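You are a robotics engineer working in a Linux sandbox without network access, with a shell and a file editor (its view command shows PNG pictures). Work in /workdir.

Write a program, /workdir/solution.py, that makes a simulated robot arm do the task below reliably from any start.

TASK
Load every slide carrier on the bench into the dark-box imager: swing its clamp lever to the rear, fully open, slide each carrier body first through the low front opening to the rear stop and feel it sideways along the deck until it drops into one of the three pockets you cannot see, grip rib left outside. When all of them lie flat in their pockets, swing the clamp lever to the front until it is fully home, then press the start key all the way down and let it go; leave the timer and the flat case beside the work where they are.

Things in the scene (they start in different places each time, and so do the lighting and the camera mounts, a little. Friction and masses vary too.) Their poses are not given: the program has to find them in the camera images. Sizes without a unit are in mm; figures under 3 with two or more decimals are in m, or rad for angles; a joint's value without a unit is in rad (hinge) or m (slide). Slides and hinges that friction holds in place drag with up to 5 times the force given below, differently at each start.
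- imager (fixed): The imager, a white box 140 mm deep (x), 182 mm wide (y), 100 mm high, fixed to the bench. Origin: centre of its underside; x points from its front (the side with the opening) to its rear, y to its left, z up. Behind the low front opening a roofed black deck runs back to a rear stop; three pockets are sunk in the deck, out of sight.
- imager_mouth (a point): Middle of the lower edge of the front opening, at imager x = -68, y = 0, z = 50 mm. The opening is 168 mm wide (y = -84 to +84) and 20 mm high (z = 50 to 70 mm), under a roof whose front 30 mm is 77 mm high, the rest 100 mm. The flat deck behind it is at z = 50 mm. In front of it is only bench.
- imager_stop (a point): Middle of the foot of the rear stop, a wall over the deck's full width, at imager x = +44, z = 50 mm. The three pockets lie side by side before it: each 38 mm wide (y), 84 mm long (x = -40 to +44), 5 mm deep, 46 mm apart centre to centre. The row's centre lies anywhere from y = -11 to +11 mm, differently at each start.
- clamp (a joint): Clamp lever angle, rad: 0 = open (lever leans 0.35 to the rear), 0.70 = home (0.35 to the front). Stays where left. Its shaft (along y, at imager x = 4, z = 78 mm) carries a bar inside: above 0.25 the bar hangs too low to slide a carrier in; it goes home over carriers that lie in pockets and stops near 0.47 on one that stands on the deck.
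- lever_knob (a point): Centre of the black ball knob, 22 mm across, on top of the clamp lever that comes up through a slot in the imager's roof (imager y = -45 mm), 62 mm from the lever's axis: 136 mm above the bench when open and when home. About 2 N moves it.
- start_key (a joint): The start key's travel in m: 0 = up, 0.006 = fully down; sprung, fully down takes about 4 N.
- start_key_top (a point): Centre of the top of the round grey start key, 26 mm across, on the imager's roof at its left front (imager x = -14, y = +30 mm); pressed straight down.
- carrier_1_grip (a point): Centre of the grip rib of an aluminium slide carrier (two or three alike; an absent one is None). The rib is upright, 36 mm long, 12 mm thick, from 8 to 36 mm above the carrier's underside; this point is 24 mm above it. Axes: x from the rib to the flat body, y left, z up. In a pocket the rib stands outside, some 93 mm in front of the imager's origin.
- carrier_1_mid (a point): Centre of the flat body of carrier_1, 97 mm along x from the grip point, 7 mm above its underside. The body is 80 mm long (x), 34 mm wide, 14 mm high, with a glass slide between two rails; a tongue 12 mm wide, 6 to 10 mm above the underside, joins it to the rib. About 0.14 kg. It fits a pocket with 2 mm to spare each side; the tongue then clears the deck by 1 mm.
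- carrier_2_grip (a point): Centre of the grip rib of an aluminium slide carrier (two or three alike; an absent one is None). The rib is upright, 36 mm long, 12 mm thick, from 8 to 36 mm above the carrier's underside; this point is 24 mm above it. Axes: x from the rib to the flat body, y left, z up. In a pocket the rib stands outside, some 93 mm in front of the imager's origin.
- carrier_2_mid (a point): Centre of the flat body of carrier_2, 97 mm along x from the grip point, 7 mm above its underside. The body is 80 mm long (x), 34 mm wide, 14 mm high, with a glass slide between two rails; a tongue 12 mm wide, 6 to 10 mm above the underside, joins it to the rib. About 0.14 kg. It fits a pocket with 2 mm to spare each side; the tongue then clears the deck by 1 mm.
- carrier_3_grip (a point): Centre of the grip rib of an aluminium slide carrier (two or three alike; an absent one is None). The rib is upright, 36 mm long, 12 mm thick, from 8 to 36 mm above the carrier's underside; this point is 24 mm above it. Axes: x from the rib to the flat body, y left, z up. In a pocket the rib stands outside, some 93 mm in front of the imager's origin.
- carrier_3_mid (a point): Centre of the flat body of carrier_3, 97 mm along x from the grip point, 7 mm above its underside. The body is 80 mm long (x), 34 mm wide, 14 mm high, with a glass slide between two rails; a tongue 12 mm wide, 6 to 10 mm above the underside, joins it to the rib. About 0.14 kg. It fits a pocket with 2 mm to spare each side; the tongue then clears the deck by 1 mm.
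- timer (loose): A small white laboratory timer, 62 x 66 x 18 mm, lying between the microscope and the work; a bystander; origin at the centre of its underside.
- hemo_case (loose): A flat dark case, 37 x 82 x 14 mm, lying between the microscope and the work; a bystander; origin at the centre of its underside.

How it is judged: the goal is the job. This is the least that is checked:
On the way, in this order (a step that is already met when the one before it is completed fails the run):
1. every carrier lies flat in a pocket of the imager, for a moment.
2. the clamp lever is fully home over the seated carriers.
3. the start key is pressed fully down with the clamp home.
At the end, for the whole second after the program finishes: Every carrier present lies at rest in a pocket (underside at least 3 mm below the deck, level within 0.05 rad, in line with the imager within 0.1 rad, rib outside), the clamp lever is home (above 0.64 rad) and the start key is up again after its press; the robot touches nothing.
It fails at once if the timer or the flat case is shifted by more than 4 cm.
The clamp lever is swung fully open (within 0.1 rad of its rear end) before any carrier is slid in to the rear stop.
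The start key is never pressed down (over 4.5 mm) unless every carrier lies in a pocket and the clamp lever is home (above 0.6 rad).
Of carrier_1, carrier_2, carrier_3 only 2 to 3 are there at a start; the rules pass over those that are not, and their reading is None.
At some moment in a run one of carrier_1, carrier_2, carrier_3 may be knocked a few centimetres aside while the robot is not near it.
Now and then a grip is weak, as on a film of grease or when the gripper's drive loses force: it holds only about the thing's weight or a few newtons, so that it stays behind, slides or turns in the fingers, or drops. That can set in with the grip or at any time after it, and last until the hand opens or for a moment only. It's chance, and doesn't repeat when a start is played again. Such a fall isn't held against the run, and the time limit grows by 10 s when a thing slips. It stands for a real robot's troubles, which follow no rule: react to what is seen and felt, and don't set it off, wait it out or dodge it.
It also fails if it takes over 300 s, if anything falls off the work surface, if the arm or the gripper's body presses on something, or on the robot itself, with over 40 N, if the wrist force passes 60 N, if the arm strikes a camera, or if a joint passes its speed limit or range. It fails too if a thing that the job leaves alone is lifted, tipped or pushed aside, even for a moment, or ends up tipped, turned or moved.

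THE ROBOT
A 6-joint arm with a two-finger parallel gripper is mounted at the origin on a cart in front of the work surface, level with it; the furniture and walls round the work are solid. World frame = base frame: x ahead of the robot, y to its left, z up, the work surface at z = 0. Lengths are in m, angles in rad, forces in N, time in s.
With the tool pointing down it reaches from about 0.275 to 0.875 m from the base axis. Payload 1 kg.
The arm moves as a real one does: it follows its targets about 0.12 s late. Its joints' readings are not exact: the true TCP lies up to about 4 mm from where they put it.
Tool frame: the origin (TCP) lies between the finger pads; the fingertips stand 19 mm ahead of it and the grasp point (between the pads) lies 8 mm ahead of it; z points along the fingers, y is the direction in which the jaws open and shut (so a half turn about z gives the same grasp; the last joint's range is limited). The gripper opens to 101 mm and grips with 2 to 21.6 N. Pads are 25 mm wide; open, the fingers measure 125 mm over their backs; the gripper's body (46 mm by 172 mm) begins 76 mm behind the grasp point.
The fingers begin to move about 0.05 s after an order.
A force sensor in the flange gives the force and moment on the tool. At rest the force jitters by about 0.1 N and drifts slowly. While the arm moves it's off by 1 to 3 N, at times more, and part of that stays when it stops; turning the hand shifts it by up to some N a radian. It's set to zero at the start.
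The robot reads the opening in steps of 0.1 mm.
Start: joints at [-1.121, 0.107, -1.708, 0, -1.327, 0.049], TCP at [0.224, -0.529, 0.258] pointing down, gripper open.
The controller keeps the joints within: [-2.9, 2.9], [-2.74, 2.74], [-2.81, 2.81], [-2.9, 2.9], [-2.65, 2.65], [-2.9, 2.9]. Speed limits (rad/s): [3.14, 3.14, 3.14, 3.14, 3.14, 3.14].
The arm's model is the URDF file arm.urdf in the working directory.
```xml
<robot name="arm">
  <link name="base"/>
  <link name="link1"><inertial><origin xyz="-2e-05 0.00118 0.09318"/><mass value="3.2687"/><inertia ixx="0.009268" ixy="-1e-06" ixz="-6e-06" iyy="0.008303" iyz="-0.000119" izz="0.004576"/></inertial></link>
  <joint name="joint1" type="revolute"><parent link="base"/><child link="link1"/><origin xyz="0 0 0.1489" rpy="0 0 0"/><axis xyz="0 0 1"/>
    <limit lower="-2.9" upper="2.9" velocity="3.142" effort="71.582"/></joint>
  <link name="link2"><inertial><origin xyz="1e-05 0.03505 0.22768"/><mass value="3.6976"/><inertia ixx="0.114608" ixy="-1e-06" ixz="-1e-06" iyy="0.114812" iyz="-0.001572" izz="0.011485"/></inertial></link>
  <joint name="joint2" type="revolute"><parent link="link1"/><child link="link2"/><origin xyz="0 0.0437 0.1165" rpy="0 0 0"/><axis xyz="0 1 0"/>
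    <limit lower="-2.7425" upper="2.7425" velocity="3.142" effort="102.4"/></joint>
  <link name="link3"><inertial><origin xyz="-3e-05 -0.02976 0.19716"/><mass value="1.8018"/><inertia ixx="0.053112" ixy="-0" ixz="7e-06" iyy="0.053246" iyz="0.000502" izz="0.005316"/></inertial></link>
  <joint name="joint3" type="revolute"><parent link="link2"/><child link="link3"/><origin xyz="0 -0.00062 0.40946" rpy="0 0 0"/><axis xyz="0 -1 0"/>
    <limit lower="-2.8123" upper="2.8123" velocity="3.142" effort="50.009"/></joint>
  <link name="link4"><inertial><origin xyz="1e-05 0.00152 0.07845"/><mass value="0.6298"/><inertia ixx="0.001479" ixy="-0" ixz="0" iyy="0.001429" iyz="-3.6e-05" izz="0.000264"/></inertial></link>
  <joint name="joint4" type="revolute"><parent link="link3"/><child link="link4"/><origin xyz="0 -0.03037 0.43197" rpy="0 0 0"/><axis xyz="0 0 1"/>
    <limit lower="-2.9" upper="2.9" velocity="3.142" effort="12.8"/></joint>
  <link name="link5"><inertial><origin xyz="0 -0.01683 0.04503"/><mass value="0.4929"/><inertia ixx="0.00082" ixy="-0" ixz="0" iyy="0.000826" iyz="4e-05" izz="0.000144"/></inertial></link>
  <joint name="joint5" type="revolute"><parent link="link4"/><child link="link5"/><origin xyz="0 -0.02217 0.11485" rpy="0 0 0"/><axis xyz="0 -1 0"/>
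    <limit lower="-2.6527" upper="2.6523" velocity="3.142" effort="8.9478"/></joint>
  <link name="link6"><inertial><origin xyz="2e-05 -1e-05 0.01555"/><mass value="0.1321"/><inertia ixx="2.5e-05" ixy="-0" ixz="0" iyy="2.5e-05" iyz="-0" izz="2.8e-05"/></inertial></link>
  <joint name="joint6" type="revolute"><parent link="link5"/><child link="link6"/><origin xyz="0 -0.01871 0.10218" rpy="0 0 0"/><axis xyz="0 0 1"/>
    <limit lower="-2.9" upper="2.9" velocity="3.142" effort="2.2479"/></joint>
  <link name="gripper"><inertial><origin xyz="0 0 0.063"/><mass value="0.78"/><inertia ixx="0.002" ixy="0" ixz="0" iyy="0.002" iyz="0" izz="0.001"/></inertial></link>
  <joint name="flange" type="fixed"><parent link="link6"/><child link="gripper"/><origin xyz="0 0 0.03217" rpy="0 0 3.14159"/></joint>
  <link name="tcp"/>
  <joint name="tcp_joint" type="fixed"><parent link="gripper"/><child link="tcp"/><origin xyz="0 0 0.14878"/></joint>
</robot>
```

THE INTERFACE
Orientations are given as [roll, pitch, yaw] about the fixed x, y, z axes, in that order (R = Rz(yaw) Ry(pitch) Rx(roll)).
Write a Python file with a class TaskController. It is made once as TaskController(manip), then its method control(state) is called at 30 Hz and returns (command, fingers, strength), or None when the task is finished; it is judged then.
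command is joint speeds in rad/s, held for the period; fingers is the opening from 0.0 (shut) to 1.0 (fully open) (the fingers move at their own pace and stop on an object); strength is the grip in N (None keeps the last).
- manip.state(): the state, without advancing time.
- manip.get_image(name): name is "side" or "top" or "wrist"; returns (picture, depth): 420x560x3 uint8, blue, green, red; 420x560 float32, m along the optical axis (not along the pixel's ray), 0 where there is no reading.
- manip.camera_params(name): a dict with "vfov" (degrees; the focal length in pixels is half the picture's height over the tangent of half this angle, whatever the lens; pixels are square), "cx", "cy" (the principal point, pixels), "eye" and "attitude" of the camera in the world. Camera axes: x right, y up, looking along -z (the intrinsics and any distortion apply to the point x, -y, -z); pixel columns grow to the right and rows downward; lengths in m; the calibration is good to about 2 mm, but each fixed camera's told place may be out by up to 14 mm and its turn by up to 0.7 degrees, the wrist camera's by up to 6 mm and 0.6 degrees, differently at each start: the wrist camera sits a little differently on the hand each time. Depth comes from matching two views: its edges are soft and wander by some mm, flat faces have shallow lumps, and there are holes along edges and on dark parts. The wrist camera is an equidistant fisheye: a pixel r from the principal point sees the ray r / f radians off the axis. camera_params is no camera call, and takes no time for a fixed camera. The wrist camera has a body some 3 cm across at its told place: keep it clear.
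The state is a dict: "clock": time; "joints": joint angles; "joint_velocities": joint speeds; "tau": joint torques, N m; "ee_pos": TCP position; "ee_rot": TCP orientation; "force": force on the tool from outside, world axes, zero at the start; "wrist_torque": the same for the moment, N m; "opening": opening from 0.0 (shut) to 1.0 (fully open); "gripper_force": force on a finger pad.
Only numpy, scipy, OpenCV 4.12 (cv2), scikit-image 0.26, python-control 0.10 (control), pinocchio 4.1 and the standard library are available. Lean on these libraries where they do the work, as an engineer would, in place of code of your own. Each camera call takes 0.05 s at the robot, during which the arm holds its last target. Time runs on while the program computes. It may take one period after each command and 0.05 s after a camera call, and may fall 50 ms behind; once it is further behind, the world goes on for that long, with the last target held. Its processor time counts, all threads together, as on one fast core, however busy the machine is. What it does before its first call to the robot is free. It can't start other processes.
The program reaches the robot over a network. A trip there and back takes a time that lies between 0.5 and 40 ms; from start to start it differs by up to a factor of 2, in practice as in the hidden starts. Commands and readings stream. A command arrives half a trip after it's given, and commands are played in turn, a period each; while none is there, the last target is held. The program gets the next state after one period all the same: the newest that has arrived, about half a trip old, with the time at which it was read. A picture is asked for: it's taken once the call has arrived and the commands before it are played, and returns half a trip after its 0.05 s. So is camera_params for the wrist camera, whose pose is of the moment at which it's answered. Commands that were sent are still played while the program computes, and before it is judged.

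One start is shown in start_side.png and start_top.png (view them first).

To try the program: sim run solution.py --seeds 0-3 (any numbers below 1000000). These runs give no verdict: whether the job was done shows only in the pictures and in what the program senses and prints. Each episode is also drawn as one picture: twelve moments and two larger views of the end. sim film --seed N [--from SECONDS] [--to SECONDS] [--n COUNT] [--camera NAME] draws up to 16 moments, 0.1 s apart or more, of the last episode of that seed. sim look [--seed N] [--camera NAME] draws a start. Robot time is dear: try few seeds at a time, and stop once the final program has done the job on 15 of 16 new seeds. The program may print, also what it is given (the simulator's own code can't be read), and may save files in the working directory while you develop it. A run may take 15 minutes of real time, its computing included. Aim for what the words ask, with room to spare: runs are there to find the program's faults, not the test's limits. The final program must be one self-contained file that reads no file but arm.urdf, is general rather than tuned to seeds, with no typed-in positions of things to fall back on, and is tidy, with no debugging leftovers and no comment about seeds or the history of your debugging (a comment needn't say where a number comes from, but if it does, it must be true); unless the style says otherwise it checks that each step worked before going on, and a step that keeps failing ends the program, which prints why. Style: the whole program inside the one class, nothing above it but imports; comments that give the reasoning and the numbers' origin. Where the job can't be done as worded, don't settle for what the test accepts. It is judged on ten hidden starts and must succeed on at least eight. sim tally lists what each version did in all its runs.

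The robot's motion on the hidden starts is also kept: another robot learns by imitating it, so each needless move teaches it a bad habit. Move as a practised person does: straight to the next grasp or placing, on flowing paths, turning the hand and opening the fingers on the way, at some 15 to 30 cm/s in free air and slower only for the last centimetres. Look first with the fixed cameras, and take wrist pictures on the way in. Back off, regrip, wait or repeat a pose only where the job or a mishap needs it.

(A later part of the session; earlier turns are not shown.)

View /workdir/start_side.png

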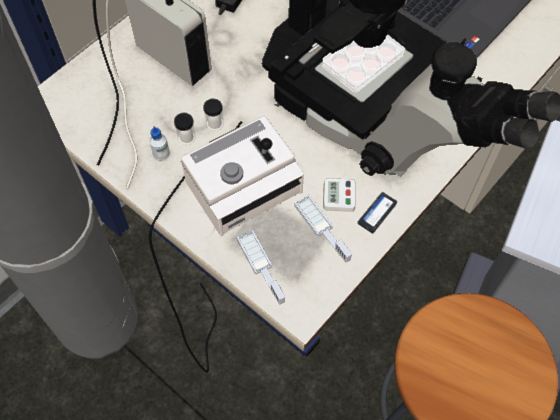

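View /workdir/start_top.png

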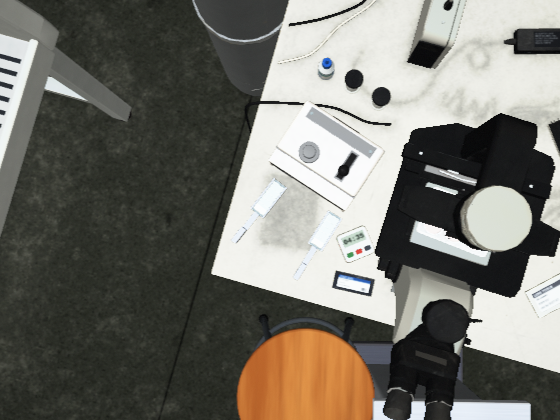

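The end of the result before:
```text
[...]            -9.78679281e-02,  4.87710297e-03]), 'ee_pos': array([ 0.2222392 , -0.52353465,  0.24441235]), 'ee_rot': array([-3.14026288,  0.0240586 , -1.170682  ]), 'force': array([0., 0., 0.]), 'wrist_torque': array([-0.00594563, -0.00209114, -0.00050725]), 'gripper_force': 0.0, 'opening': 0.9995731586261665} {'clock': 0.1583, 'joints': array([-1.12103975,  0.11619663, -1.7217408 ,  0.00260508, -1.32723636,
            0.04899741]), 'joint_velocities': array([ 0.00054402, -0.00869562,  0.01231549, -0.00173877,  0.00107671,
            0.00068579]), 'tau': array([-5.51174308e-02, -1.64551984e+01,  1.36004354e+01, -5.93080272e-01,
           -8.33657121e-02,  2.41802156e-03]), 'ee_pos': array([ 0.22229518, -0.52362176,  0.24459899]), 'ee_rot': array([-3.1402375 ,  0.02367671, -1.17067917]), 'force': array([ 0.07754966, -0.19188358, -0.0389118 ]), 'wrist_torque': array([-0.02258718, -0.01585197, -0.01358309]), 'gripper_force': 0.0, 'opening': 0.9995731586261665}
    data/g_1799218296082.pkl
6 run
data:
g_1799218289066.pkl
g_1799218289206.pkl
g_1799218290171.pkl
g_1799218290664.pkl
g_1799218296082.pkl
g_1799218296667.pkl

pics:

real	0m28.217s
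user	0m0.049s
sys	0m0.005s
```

```bash
cd /workdir; cat > viz.py <<'E'
import numpy as np, pickle, glob, cv2
from scipy.spatial.transform import Rotation as Rot
def cloud(dep,p):
    f=210/np.tan(np.radians(p['vfov'])/2)
    v,u=np.mgrid[:420,:560]
    x=(u-p['cx'])/f;y=(v-p['cy'])/f
    P=np.stack([x*dep,-y*dep,-dep],-1)
    return P@Rot.from_euler('xyz',p['attitude']).as_matrix().T+p['eye']
if __name__=='__main__':
  rows=[]
  for fn in sorted(glob.glob('data/g_*.pkl')):
    d=pickle.load(open(fn,'rb'));r=[]
    for n,(x0,y0) in (('top',(180,70)),('side',(160,90))):
        (im,dep),p=d[n]
        z=cloud(dep,p)[...,2]
        zc=cv2.applyColorMap(np.clip((z+.02)/.17*255,0,255).astype('u1'),cv2.COLORMAP_TURBO);zc[dep==0]=0
        for a in (im,zc): r.append(cv2.resize(a[y0:y0+250,x0:x0+250],None,fx=2,fy=2,interpolation=cv2.INTER_NEAREST))
    rows.append(np.hstack(r))
  cv2.imwrite('a.png',np.vstack(rows[:3]));cv2.imwrite('b.png',np.vstack(rows[3:]))
  cv2.imwrite('c.png',d['wrist'][0][0])
E
python3 viz.py; sim look --seed 0; ls pics
```

View /workdir/a.png

View /workdir/b.png

View /workdir/c.png

```text
picture: /workdir/pics/look_1.png
look_1.png
```

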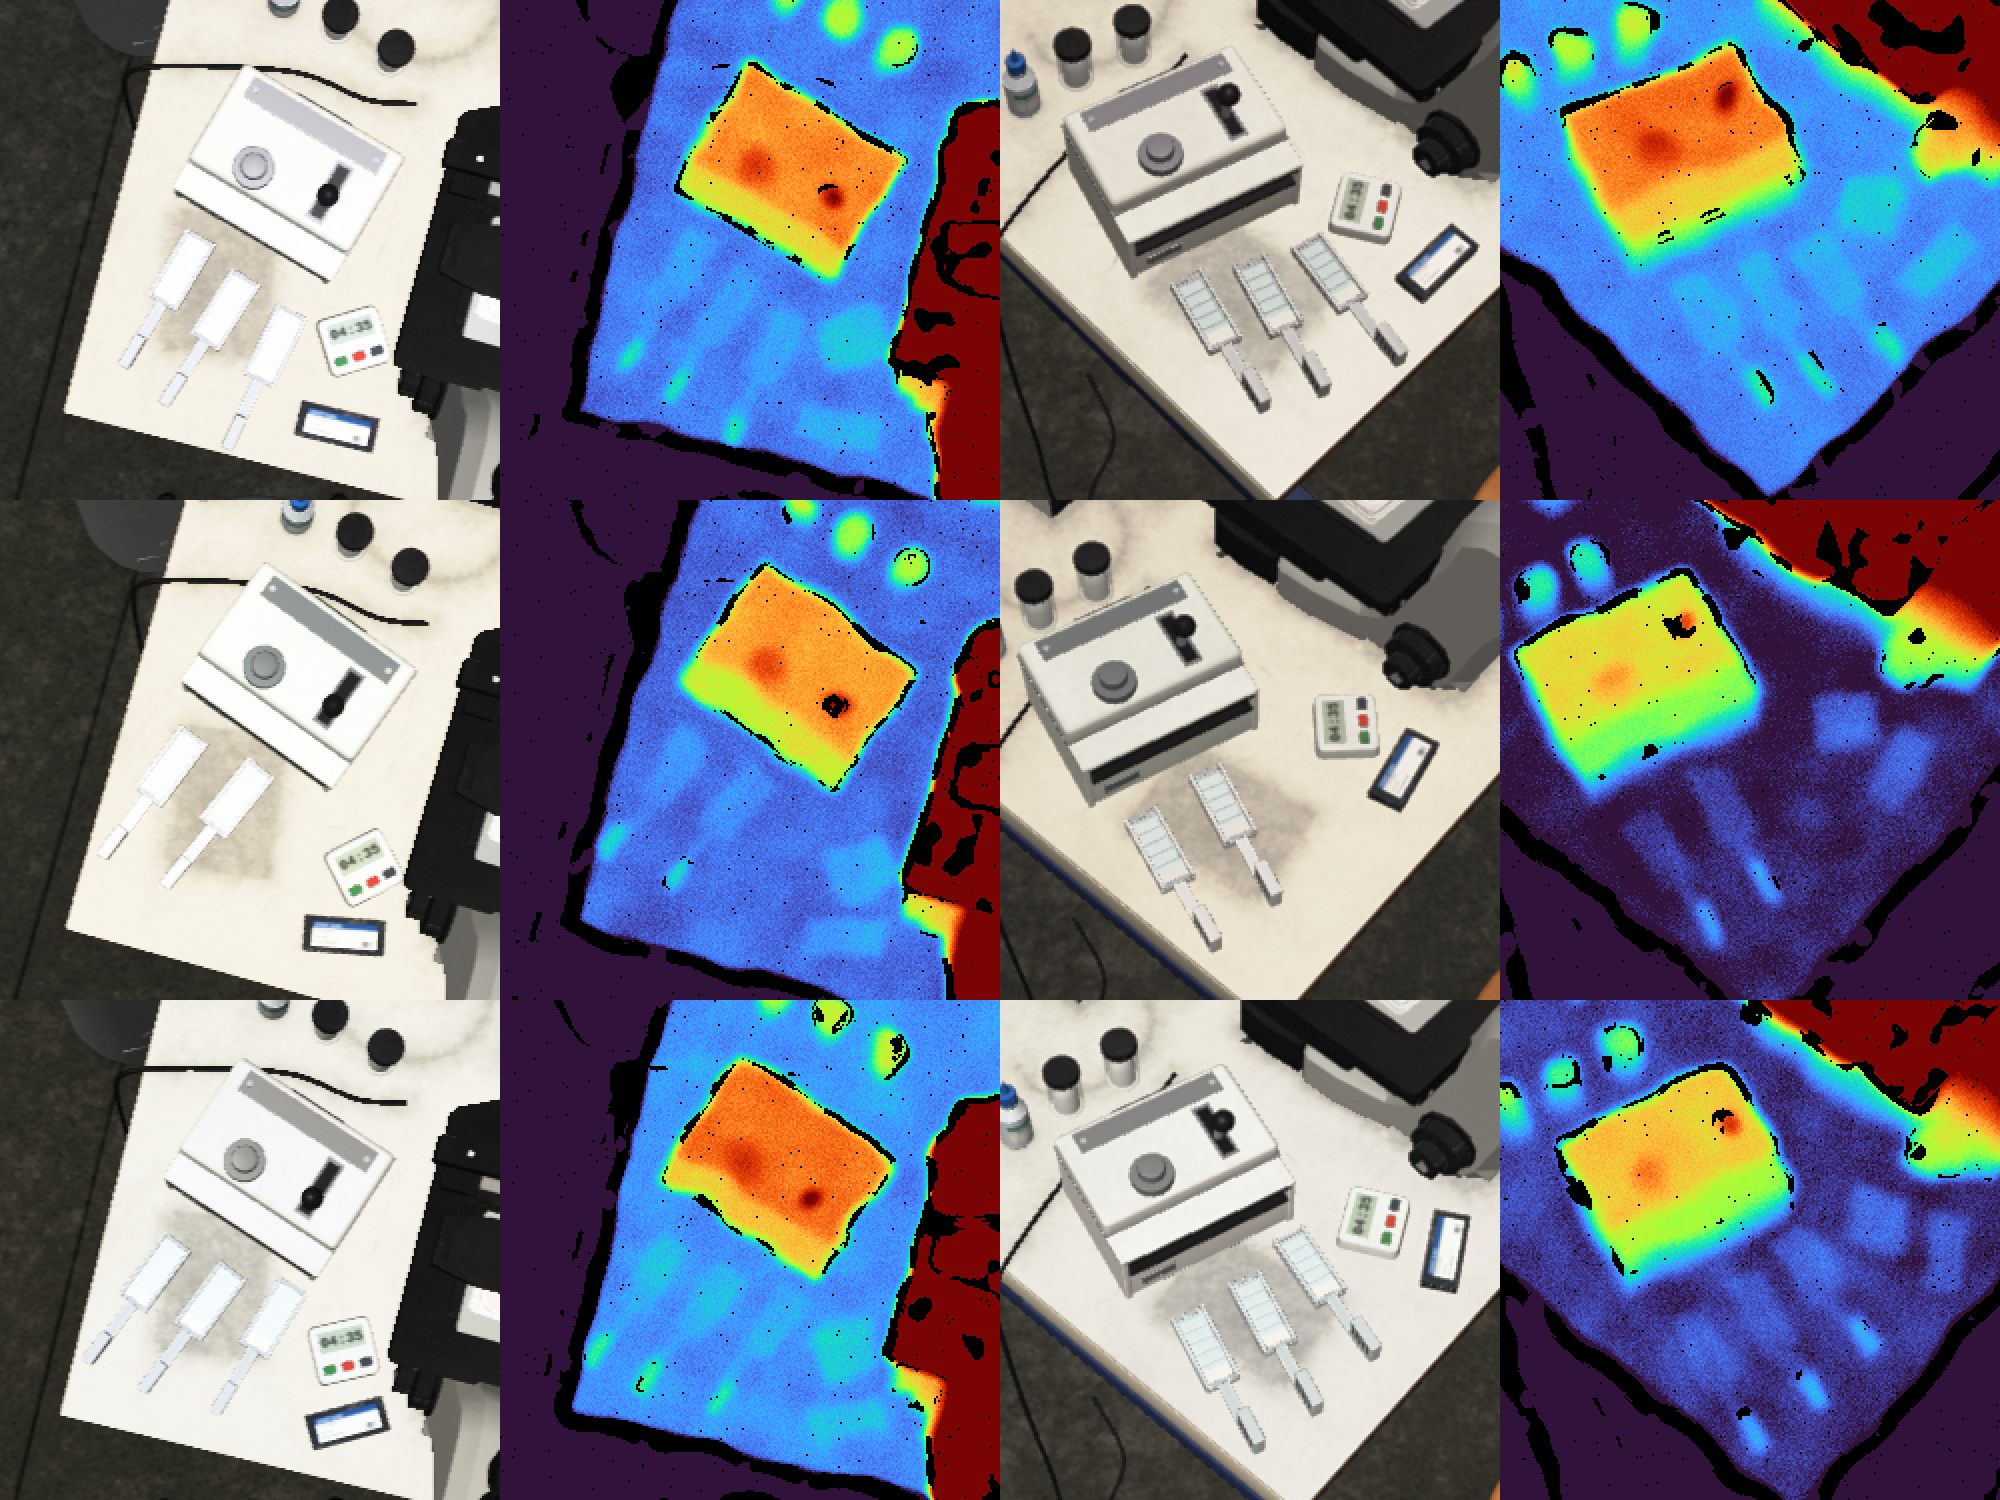

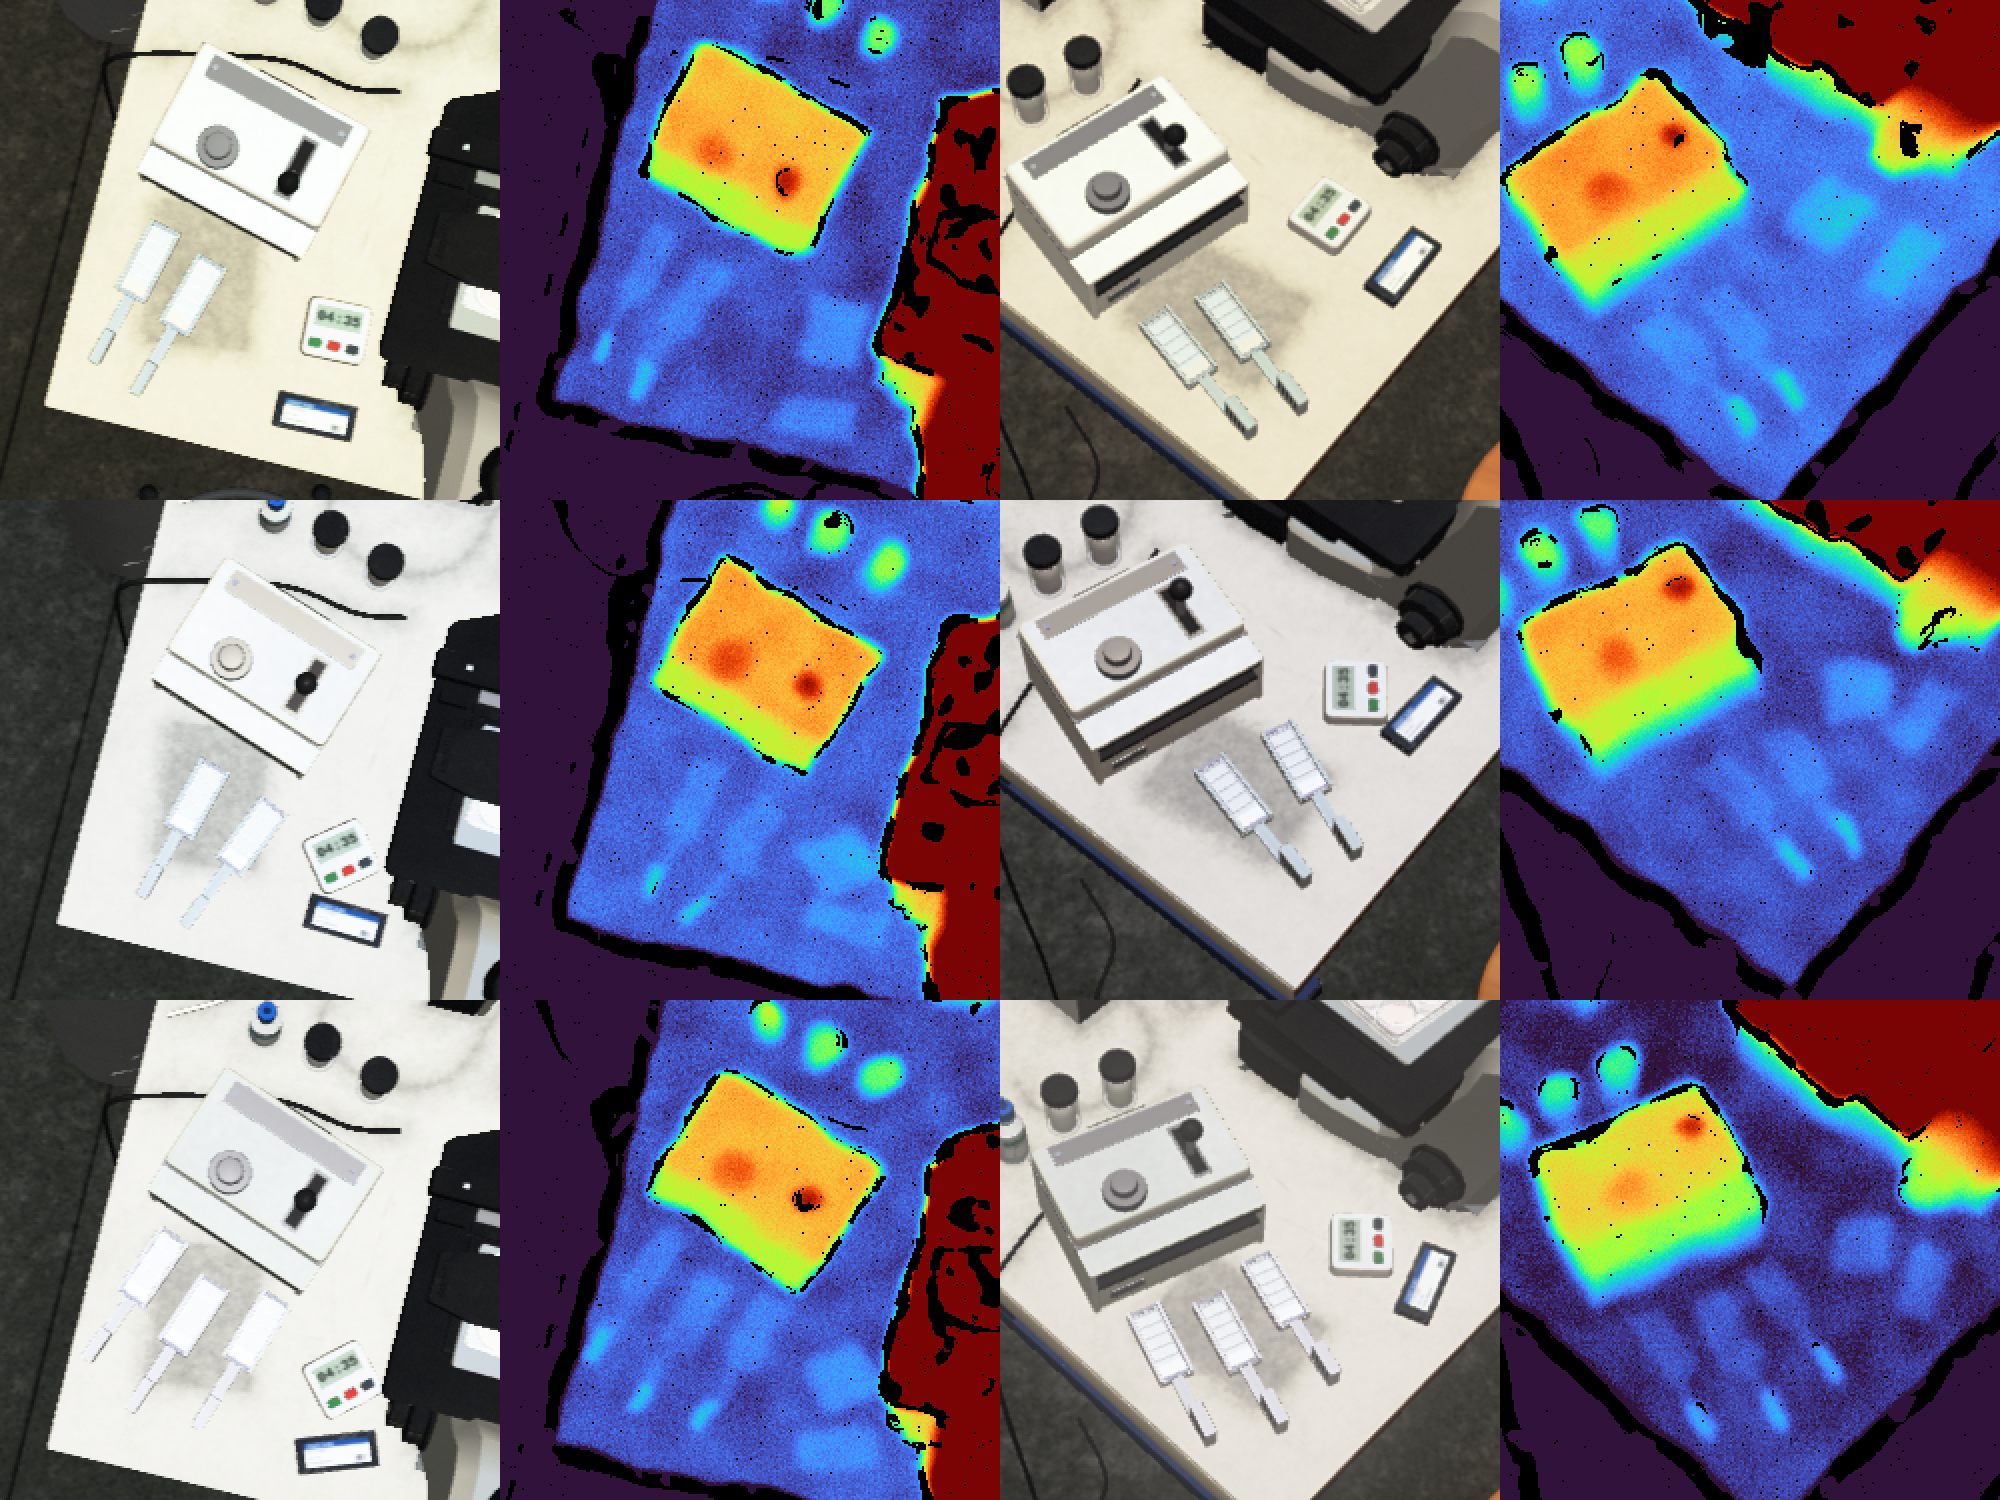

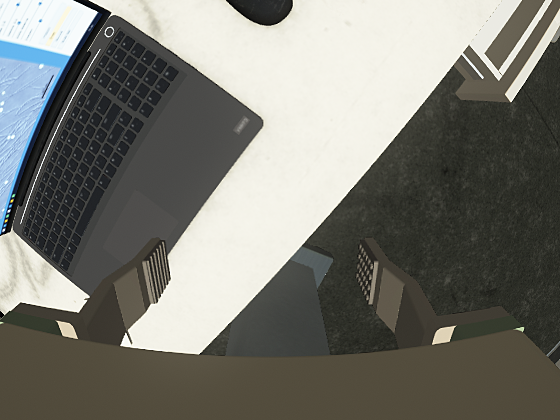

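```bash
cd /workdir; cat > viz2.py <<'E'
from viz import *
d=pickle.load(open(sorted(glob.glob('data/g_*.pkl'))[0],'rb'))
H=np.full((700,700),-1.);C=np.zeros((700,700,3),'u1')
for n in ('top','side'):
    (im,dep),p=d[n];P=cloud(dep,p)[dep>0];c=im[dep>0]
    o=np.argsort(P[:,2]);P=P[o];c=c[o]
    r=((1.1-P[:,0])/.002).astype(int);k=((1.0-P[:,1])/.002).astype(int)
    ok=(r>=0)&(r<700)&(k>=0)&(k<700)
    ok[ok]&=P[ok,2]>H[r[ok],k[ok]]
    H[r[ok],k[ok]]=P[ok,2];C[r[ok],k[ok]]=c[ok]
Z=cv2.applyColorMap(np.clip((H+.05)/.65*255,0,255).astype('u1'),cv2.COLORMAP_TURBO)
for a in (C,Z):
  for i in range(0,700,50):
    cv2.line(a,(i,0),(i,699),(90,90,90),1);cv2.line(a,(0,i),(699,i),(90,90,90),1)
    cv2.putText(a,'%.1f'%(1.0-i*.002),(i,12),0,.4,(0,255,255));cv2.putText(a,'%.1f'%(1.1-i*.002),(0,i),0,.4,(0,255,255))
cv2.imwrite('a.png',np.hstack([C,Z]));print(H.max())
E
python3 viz2.py; sim look --seed 0 --camera xx
```

View /workdir/a.png

View /workdir/pics/look_1.png

```text
0.49673772248792203
refused: cameras: side, top, wrist
```

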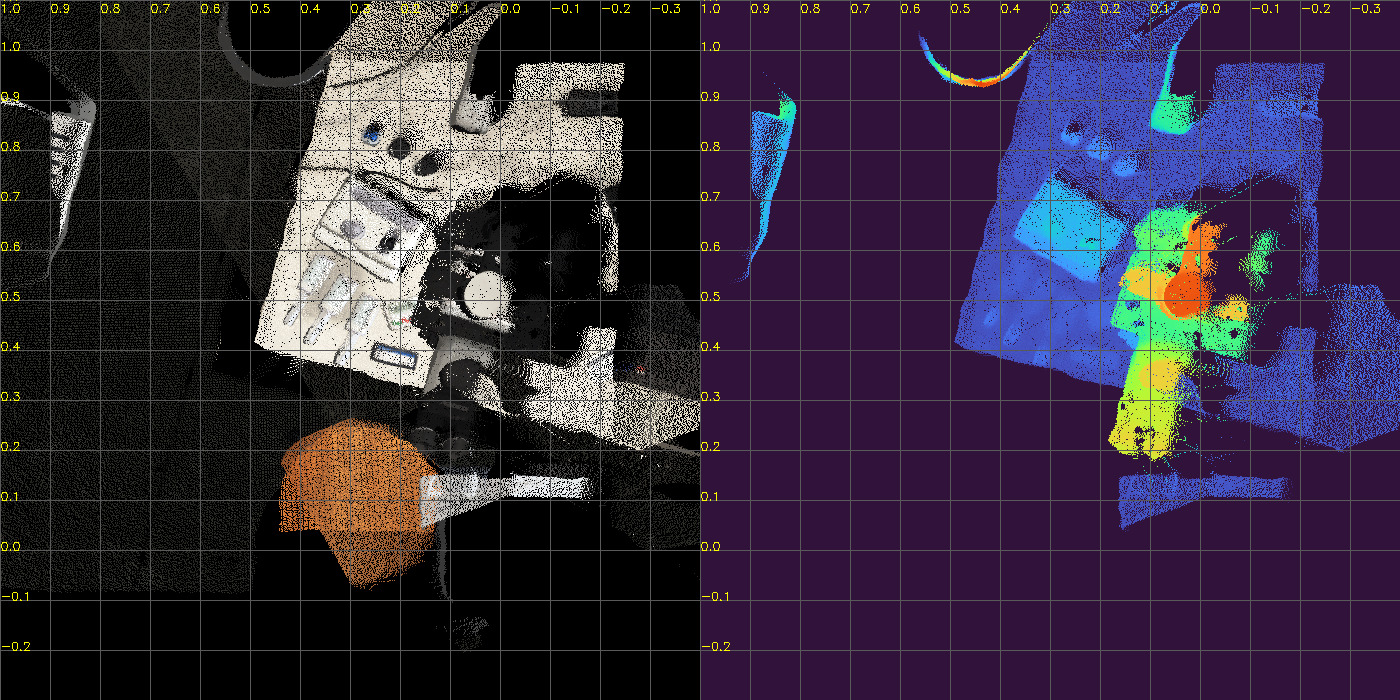

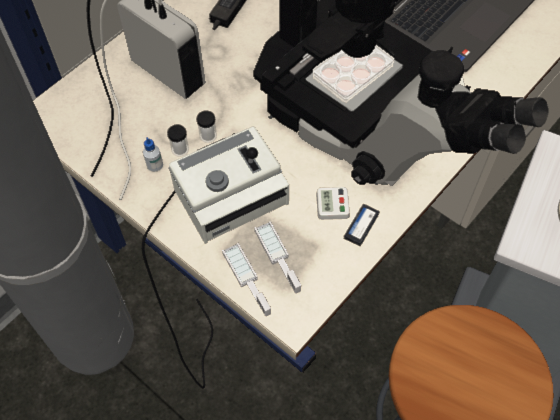

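```bash
cd /workdir; cat > base.txt <<'E'
import numpy as np, pickle, time, cv2
import pinocchio as pin
from scipy.spatial.transform import Rotation as Rot
class Base:
    DT=1/30
    def __init__(s,m):
        s.m=m; s.model=pin.buildModelFromUrdf('arm.urdf'); s.data=s.model.createData(); s.fid=s.model.getFrameId('tcp')
        s.gen=None; s.moves=[]; s.t=0; s.fing=1.0; s.strength=21.6; s.log=[]; s.pics=[]; s.tag=''
        s.corr=np.zeros(6); s.hist=[]; s.ki=0
    def rot(s,p): return (Rot.from_euler('ZYX',[p[3],p[4],p[5]+np.pi])).as_matrix()
    def ik(s,p,q):
        R=s.rot(p); q=q.copy()
        for _ in range(4):
            J=pin.computeFrameJacobian(s.model,s.data,q,s.fid,pin.LOCAL_WORLD_ALIGNED)
            pin.framesForwardKinematics(s.model,s.data,q); M=s.data.oMf[s.fid]
            q+=np.linalg.solve(J,np.r_[p[:3]-M.translation,pin.log3(R@M.rotation.T)])
        return q
    def go(s,p,v=.25,ramp=.35,blend=False):
        p=np.r_[p,np.zeros(6-len(p))]; d=p-s.goal; s.goal=p
        T=max(np.linalg.norm(d[:3])/v,np.abs(d[3:]).max()/1.2,ramp)
        s.moves.append((s.t,T,ramp,d)); end=s.t+T+(0 if blend else ramp)
        while s.t<end: yield
    def ref(s):
        r=s.goal.copy()
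        for t0,T,a,d in s.moves:
            F=lambda t: 0 if t<=0 else (t-a/2 if t>=a else t/2-a/(2*np.pi)*np.sin(np.pi*t/a))
            r-=d*(1-(F(s.t-t0)-F(s.t-t0-T))/T)
        s.moves=[m for m in s.moves if s.t<m[0]+m[1]+m[2]]
        return r
    def wait(s,T):
        e=s.t+T
        while s.t<e: yield
    def snap(s,n='wrist'):
        a=s.m.state(); im=s.m.get_image(n); b=s.m.state(); p=s.m.camera_params(n); c=s.m.state()
        s.pics.append(dict(n=n,im=im,p=p,a=a,b=b,c=c,tag=s.tag))
    def control(s,st):
        s.st=st
        if s.gen is None:
            s.q=st['joints'].copy(); s.qc=s.q.copy(); e=st['ee_rot']
            s.goal=np.r_[st['ee_pos'],e[2],e[1],(e[0]%(2*np.pi))-np.pi]; s.gen=s.run()
        try: next(s.gen)
        except StopIteration:
            fn='data/%s_%d.pkl'%(s.NAME,time.time()*1000); pickle.dump((s.log,s.pics),open(fn,'wb')); print(fn); return None
        s.t+=s.DT; r=s.ref(); s.q=s.ik(r,s.q)
        s.hist.append(s.q); old=s.hist[max(-5,-len(s.hist))]
        if s.ki: s.corr+=s.ki*s.DT*(old-st['joints'])
        tg=s.q+s.corr
        v=np.clip((tg-s.qc)/s.DT,-2.5,2.5); s.qc=s.qc+v*s.DT
        s.log.append(dict(st,ref=r,q=s.q,qc=s.qc,tag=s.tag,t=s.t))
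        return v,s.fing,s.strength
E
(cat base.txt; cat <<'E'
class TaskController(Base):
    NAME='e1'
    def run(s):
        s.snap('top'); s.snap('side')
        yield from s.wait(1)
        yield from s.go([.27,-.3,.5,-.8],blend=True); s.snap()
        yield from s.go([.33,0,.52,0],blend=True); s.snap()
        yield from s.go([.42,.33,.5,.6],blend=True)
        yield from s.go([.56,.30,.33,1.04]); yield from s.wait(1.5); s.snap()
        yield from s.go([.59,.25,.24,1.04]); yield from s.wait(1); s.snap()
        s.fing=.4
        yield from s.go([.55,.33,.24,-.53]); yield from s.wait(1); s.snap()
        yield from s.go([.45,.37,.16,-.53]); yield from s.wait(1); s.snap()
        s.fing=0
        yield from s.go([.45,.37,.10,-.53]); yield from s.wait(1); s.snap()
        yield from s.go([.45,.39,.10,-.53],v=.01); yield from s.wait(1)
        yield from s.go([.45,.37,.10,-.53],v=.01); yield from s.wait(1)
        yield from s.go([.45,.37,.09,-.53],v=.01); yield from s.wait(1)
        yield from s.go([.50,.34,.09,-.53],v=.06); yield from s.wait(1); s.snap()
E
) > e1.py; sim run e1.py --seeds 0-1
cat > plot.py <<'E'
import numpy as np, cv2
def plot(t,series,fn,W=1600,h=170):
    out=[]
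    for name,Y in series:
        Y=np.asarray(Y,float).reshape(len(t),-1); im=np.full((h,W,3),255,'u1'); lo,hi=Y.min(),Y.max(); hi=max(hi,lo+1e-9)
        X=((t-t[0])/(t[-1]-t[0])*(W-80)+70)
        for s in np.arange(np.ceil(t[0]),t[-1],1 if t[-1]-t[0]<40 else 5):
            x=int((s-t[0])/(t[-1]-t[0])*(W-80)+70); cv2.line(im,(x,0),(x,h),(225,225,225)); cv2.putText(im,'%d'%s,(x,h-2),0,.35,(0,0,0))
        for v in np.linspace(lo,hi,5):
            y=int(h-12-(v-lo)/(hi-lo)*(h-24)); cv2.line(im,(70,y),(W,y),(225,225,225)); cv2.putText(im,'%.4g'%v,(0,y+4),0,.4,(0,0,0))
        for k in range(Y.shape[1]):
            cv2.polylines(im,[np.c_[X,h-12-(Y[:,k]-lo)/(hi-lo)*(h-24)].astype('i4')],0,[(0,0,255),(0,160,0),(255,0,0),(0,160,200),(200,0,200),(0,0,0)][k],1,cv2.LINE_AA)
        cv2.putText(im,name,(80,14),0,.5,(0,0,0)); cv2.line(im,(0,h-1),(W,h-1),(0,0,0)); out.append(im)
    cv2.imwrite(fn,np.vstack(out))
E
cat > v3.py <<'E'
import pickle,glob,sys
from plot import *
log,pics=pickle.load(open(sorted(glob.glob('data/e1_*'))[0],'rb'))
G=lambda k:np.array([l[k] for l in log])
t=G('clock')
plot(t,[('qerr',G('joints')[:]-np.roll(G('qc'),5,0)*(np.arange(len(t))>5)[:,None]-G('joints')*(np.arange(len(t))<=5)[:,None]),('perr',(G('ee_pos')-G('ref')[:,:3]).clip(-.02,.02)),('tau',G('tau')),('F',G('force')),('M',G('wrist_torque')),('open',G('opening')),('dt',np.gradient(t))],'a.png')
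ims=[]
for p in pics[2:]:
    print(p['a']['clock'],p['b']['clock'],p['c']['clock'])
    d=p['im'][1];z=cv2.applyColorMap(np.clip(d/.5*255,0,255).astype('u1'),cv2.COLORMAP_TURBO);z[d==0]=0
    ims.append(np.hstack([p['im'][0],z]))
cv2.imwrite('b.png',np.vstack([np.hstack(ims[i:i+2]) for i in range(0,8,2)]))
E
python3 v3.py
```

View /workdir/a.png

View /workdir/b.png

```text
seed 0: ran (29.37 s)
  peaks (forces smoothed over 0.04 s; joint_speed as a share of its limit): {'wrist_N': 2.24, 'joint_speed': 0.42}
  printed:
    data/e1_1799218501897.pkl
seed 1: ran (29.56 s, 0.2 s of it while the program computed)
  peaks (forces smoothed over 0.04 s; joint_speed as a share of its limit): {'wrist_N': 2.24, 'joint_speed': 0.42}
  printed:
    data/e1_1799218501935.pkl
seed 0 drawn, picture: /workdir/pics/film_8_0.png
seed 1 drawn, picture: /workdir/pics/film_8_1.png
2 run
2.5417 2.5917 2.6
3.8333 3.8833 3.8917
8.0917 8.1417 8.15
9.9833 10.0333 10.0417
12.7417 12.7917 12.8
14.7333 14.7833 14.7917
16.525 16.575 16.5833
28.0167 28.0667 28.0667
```

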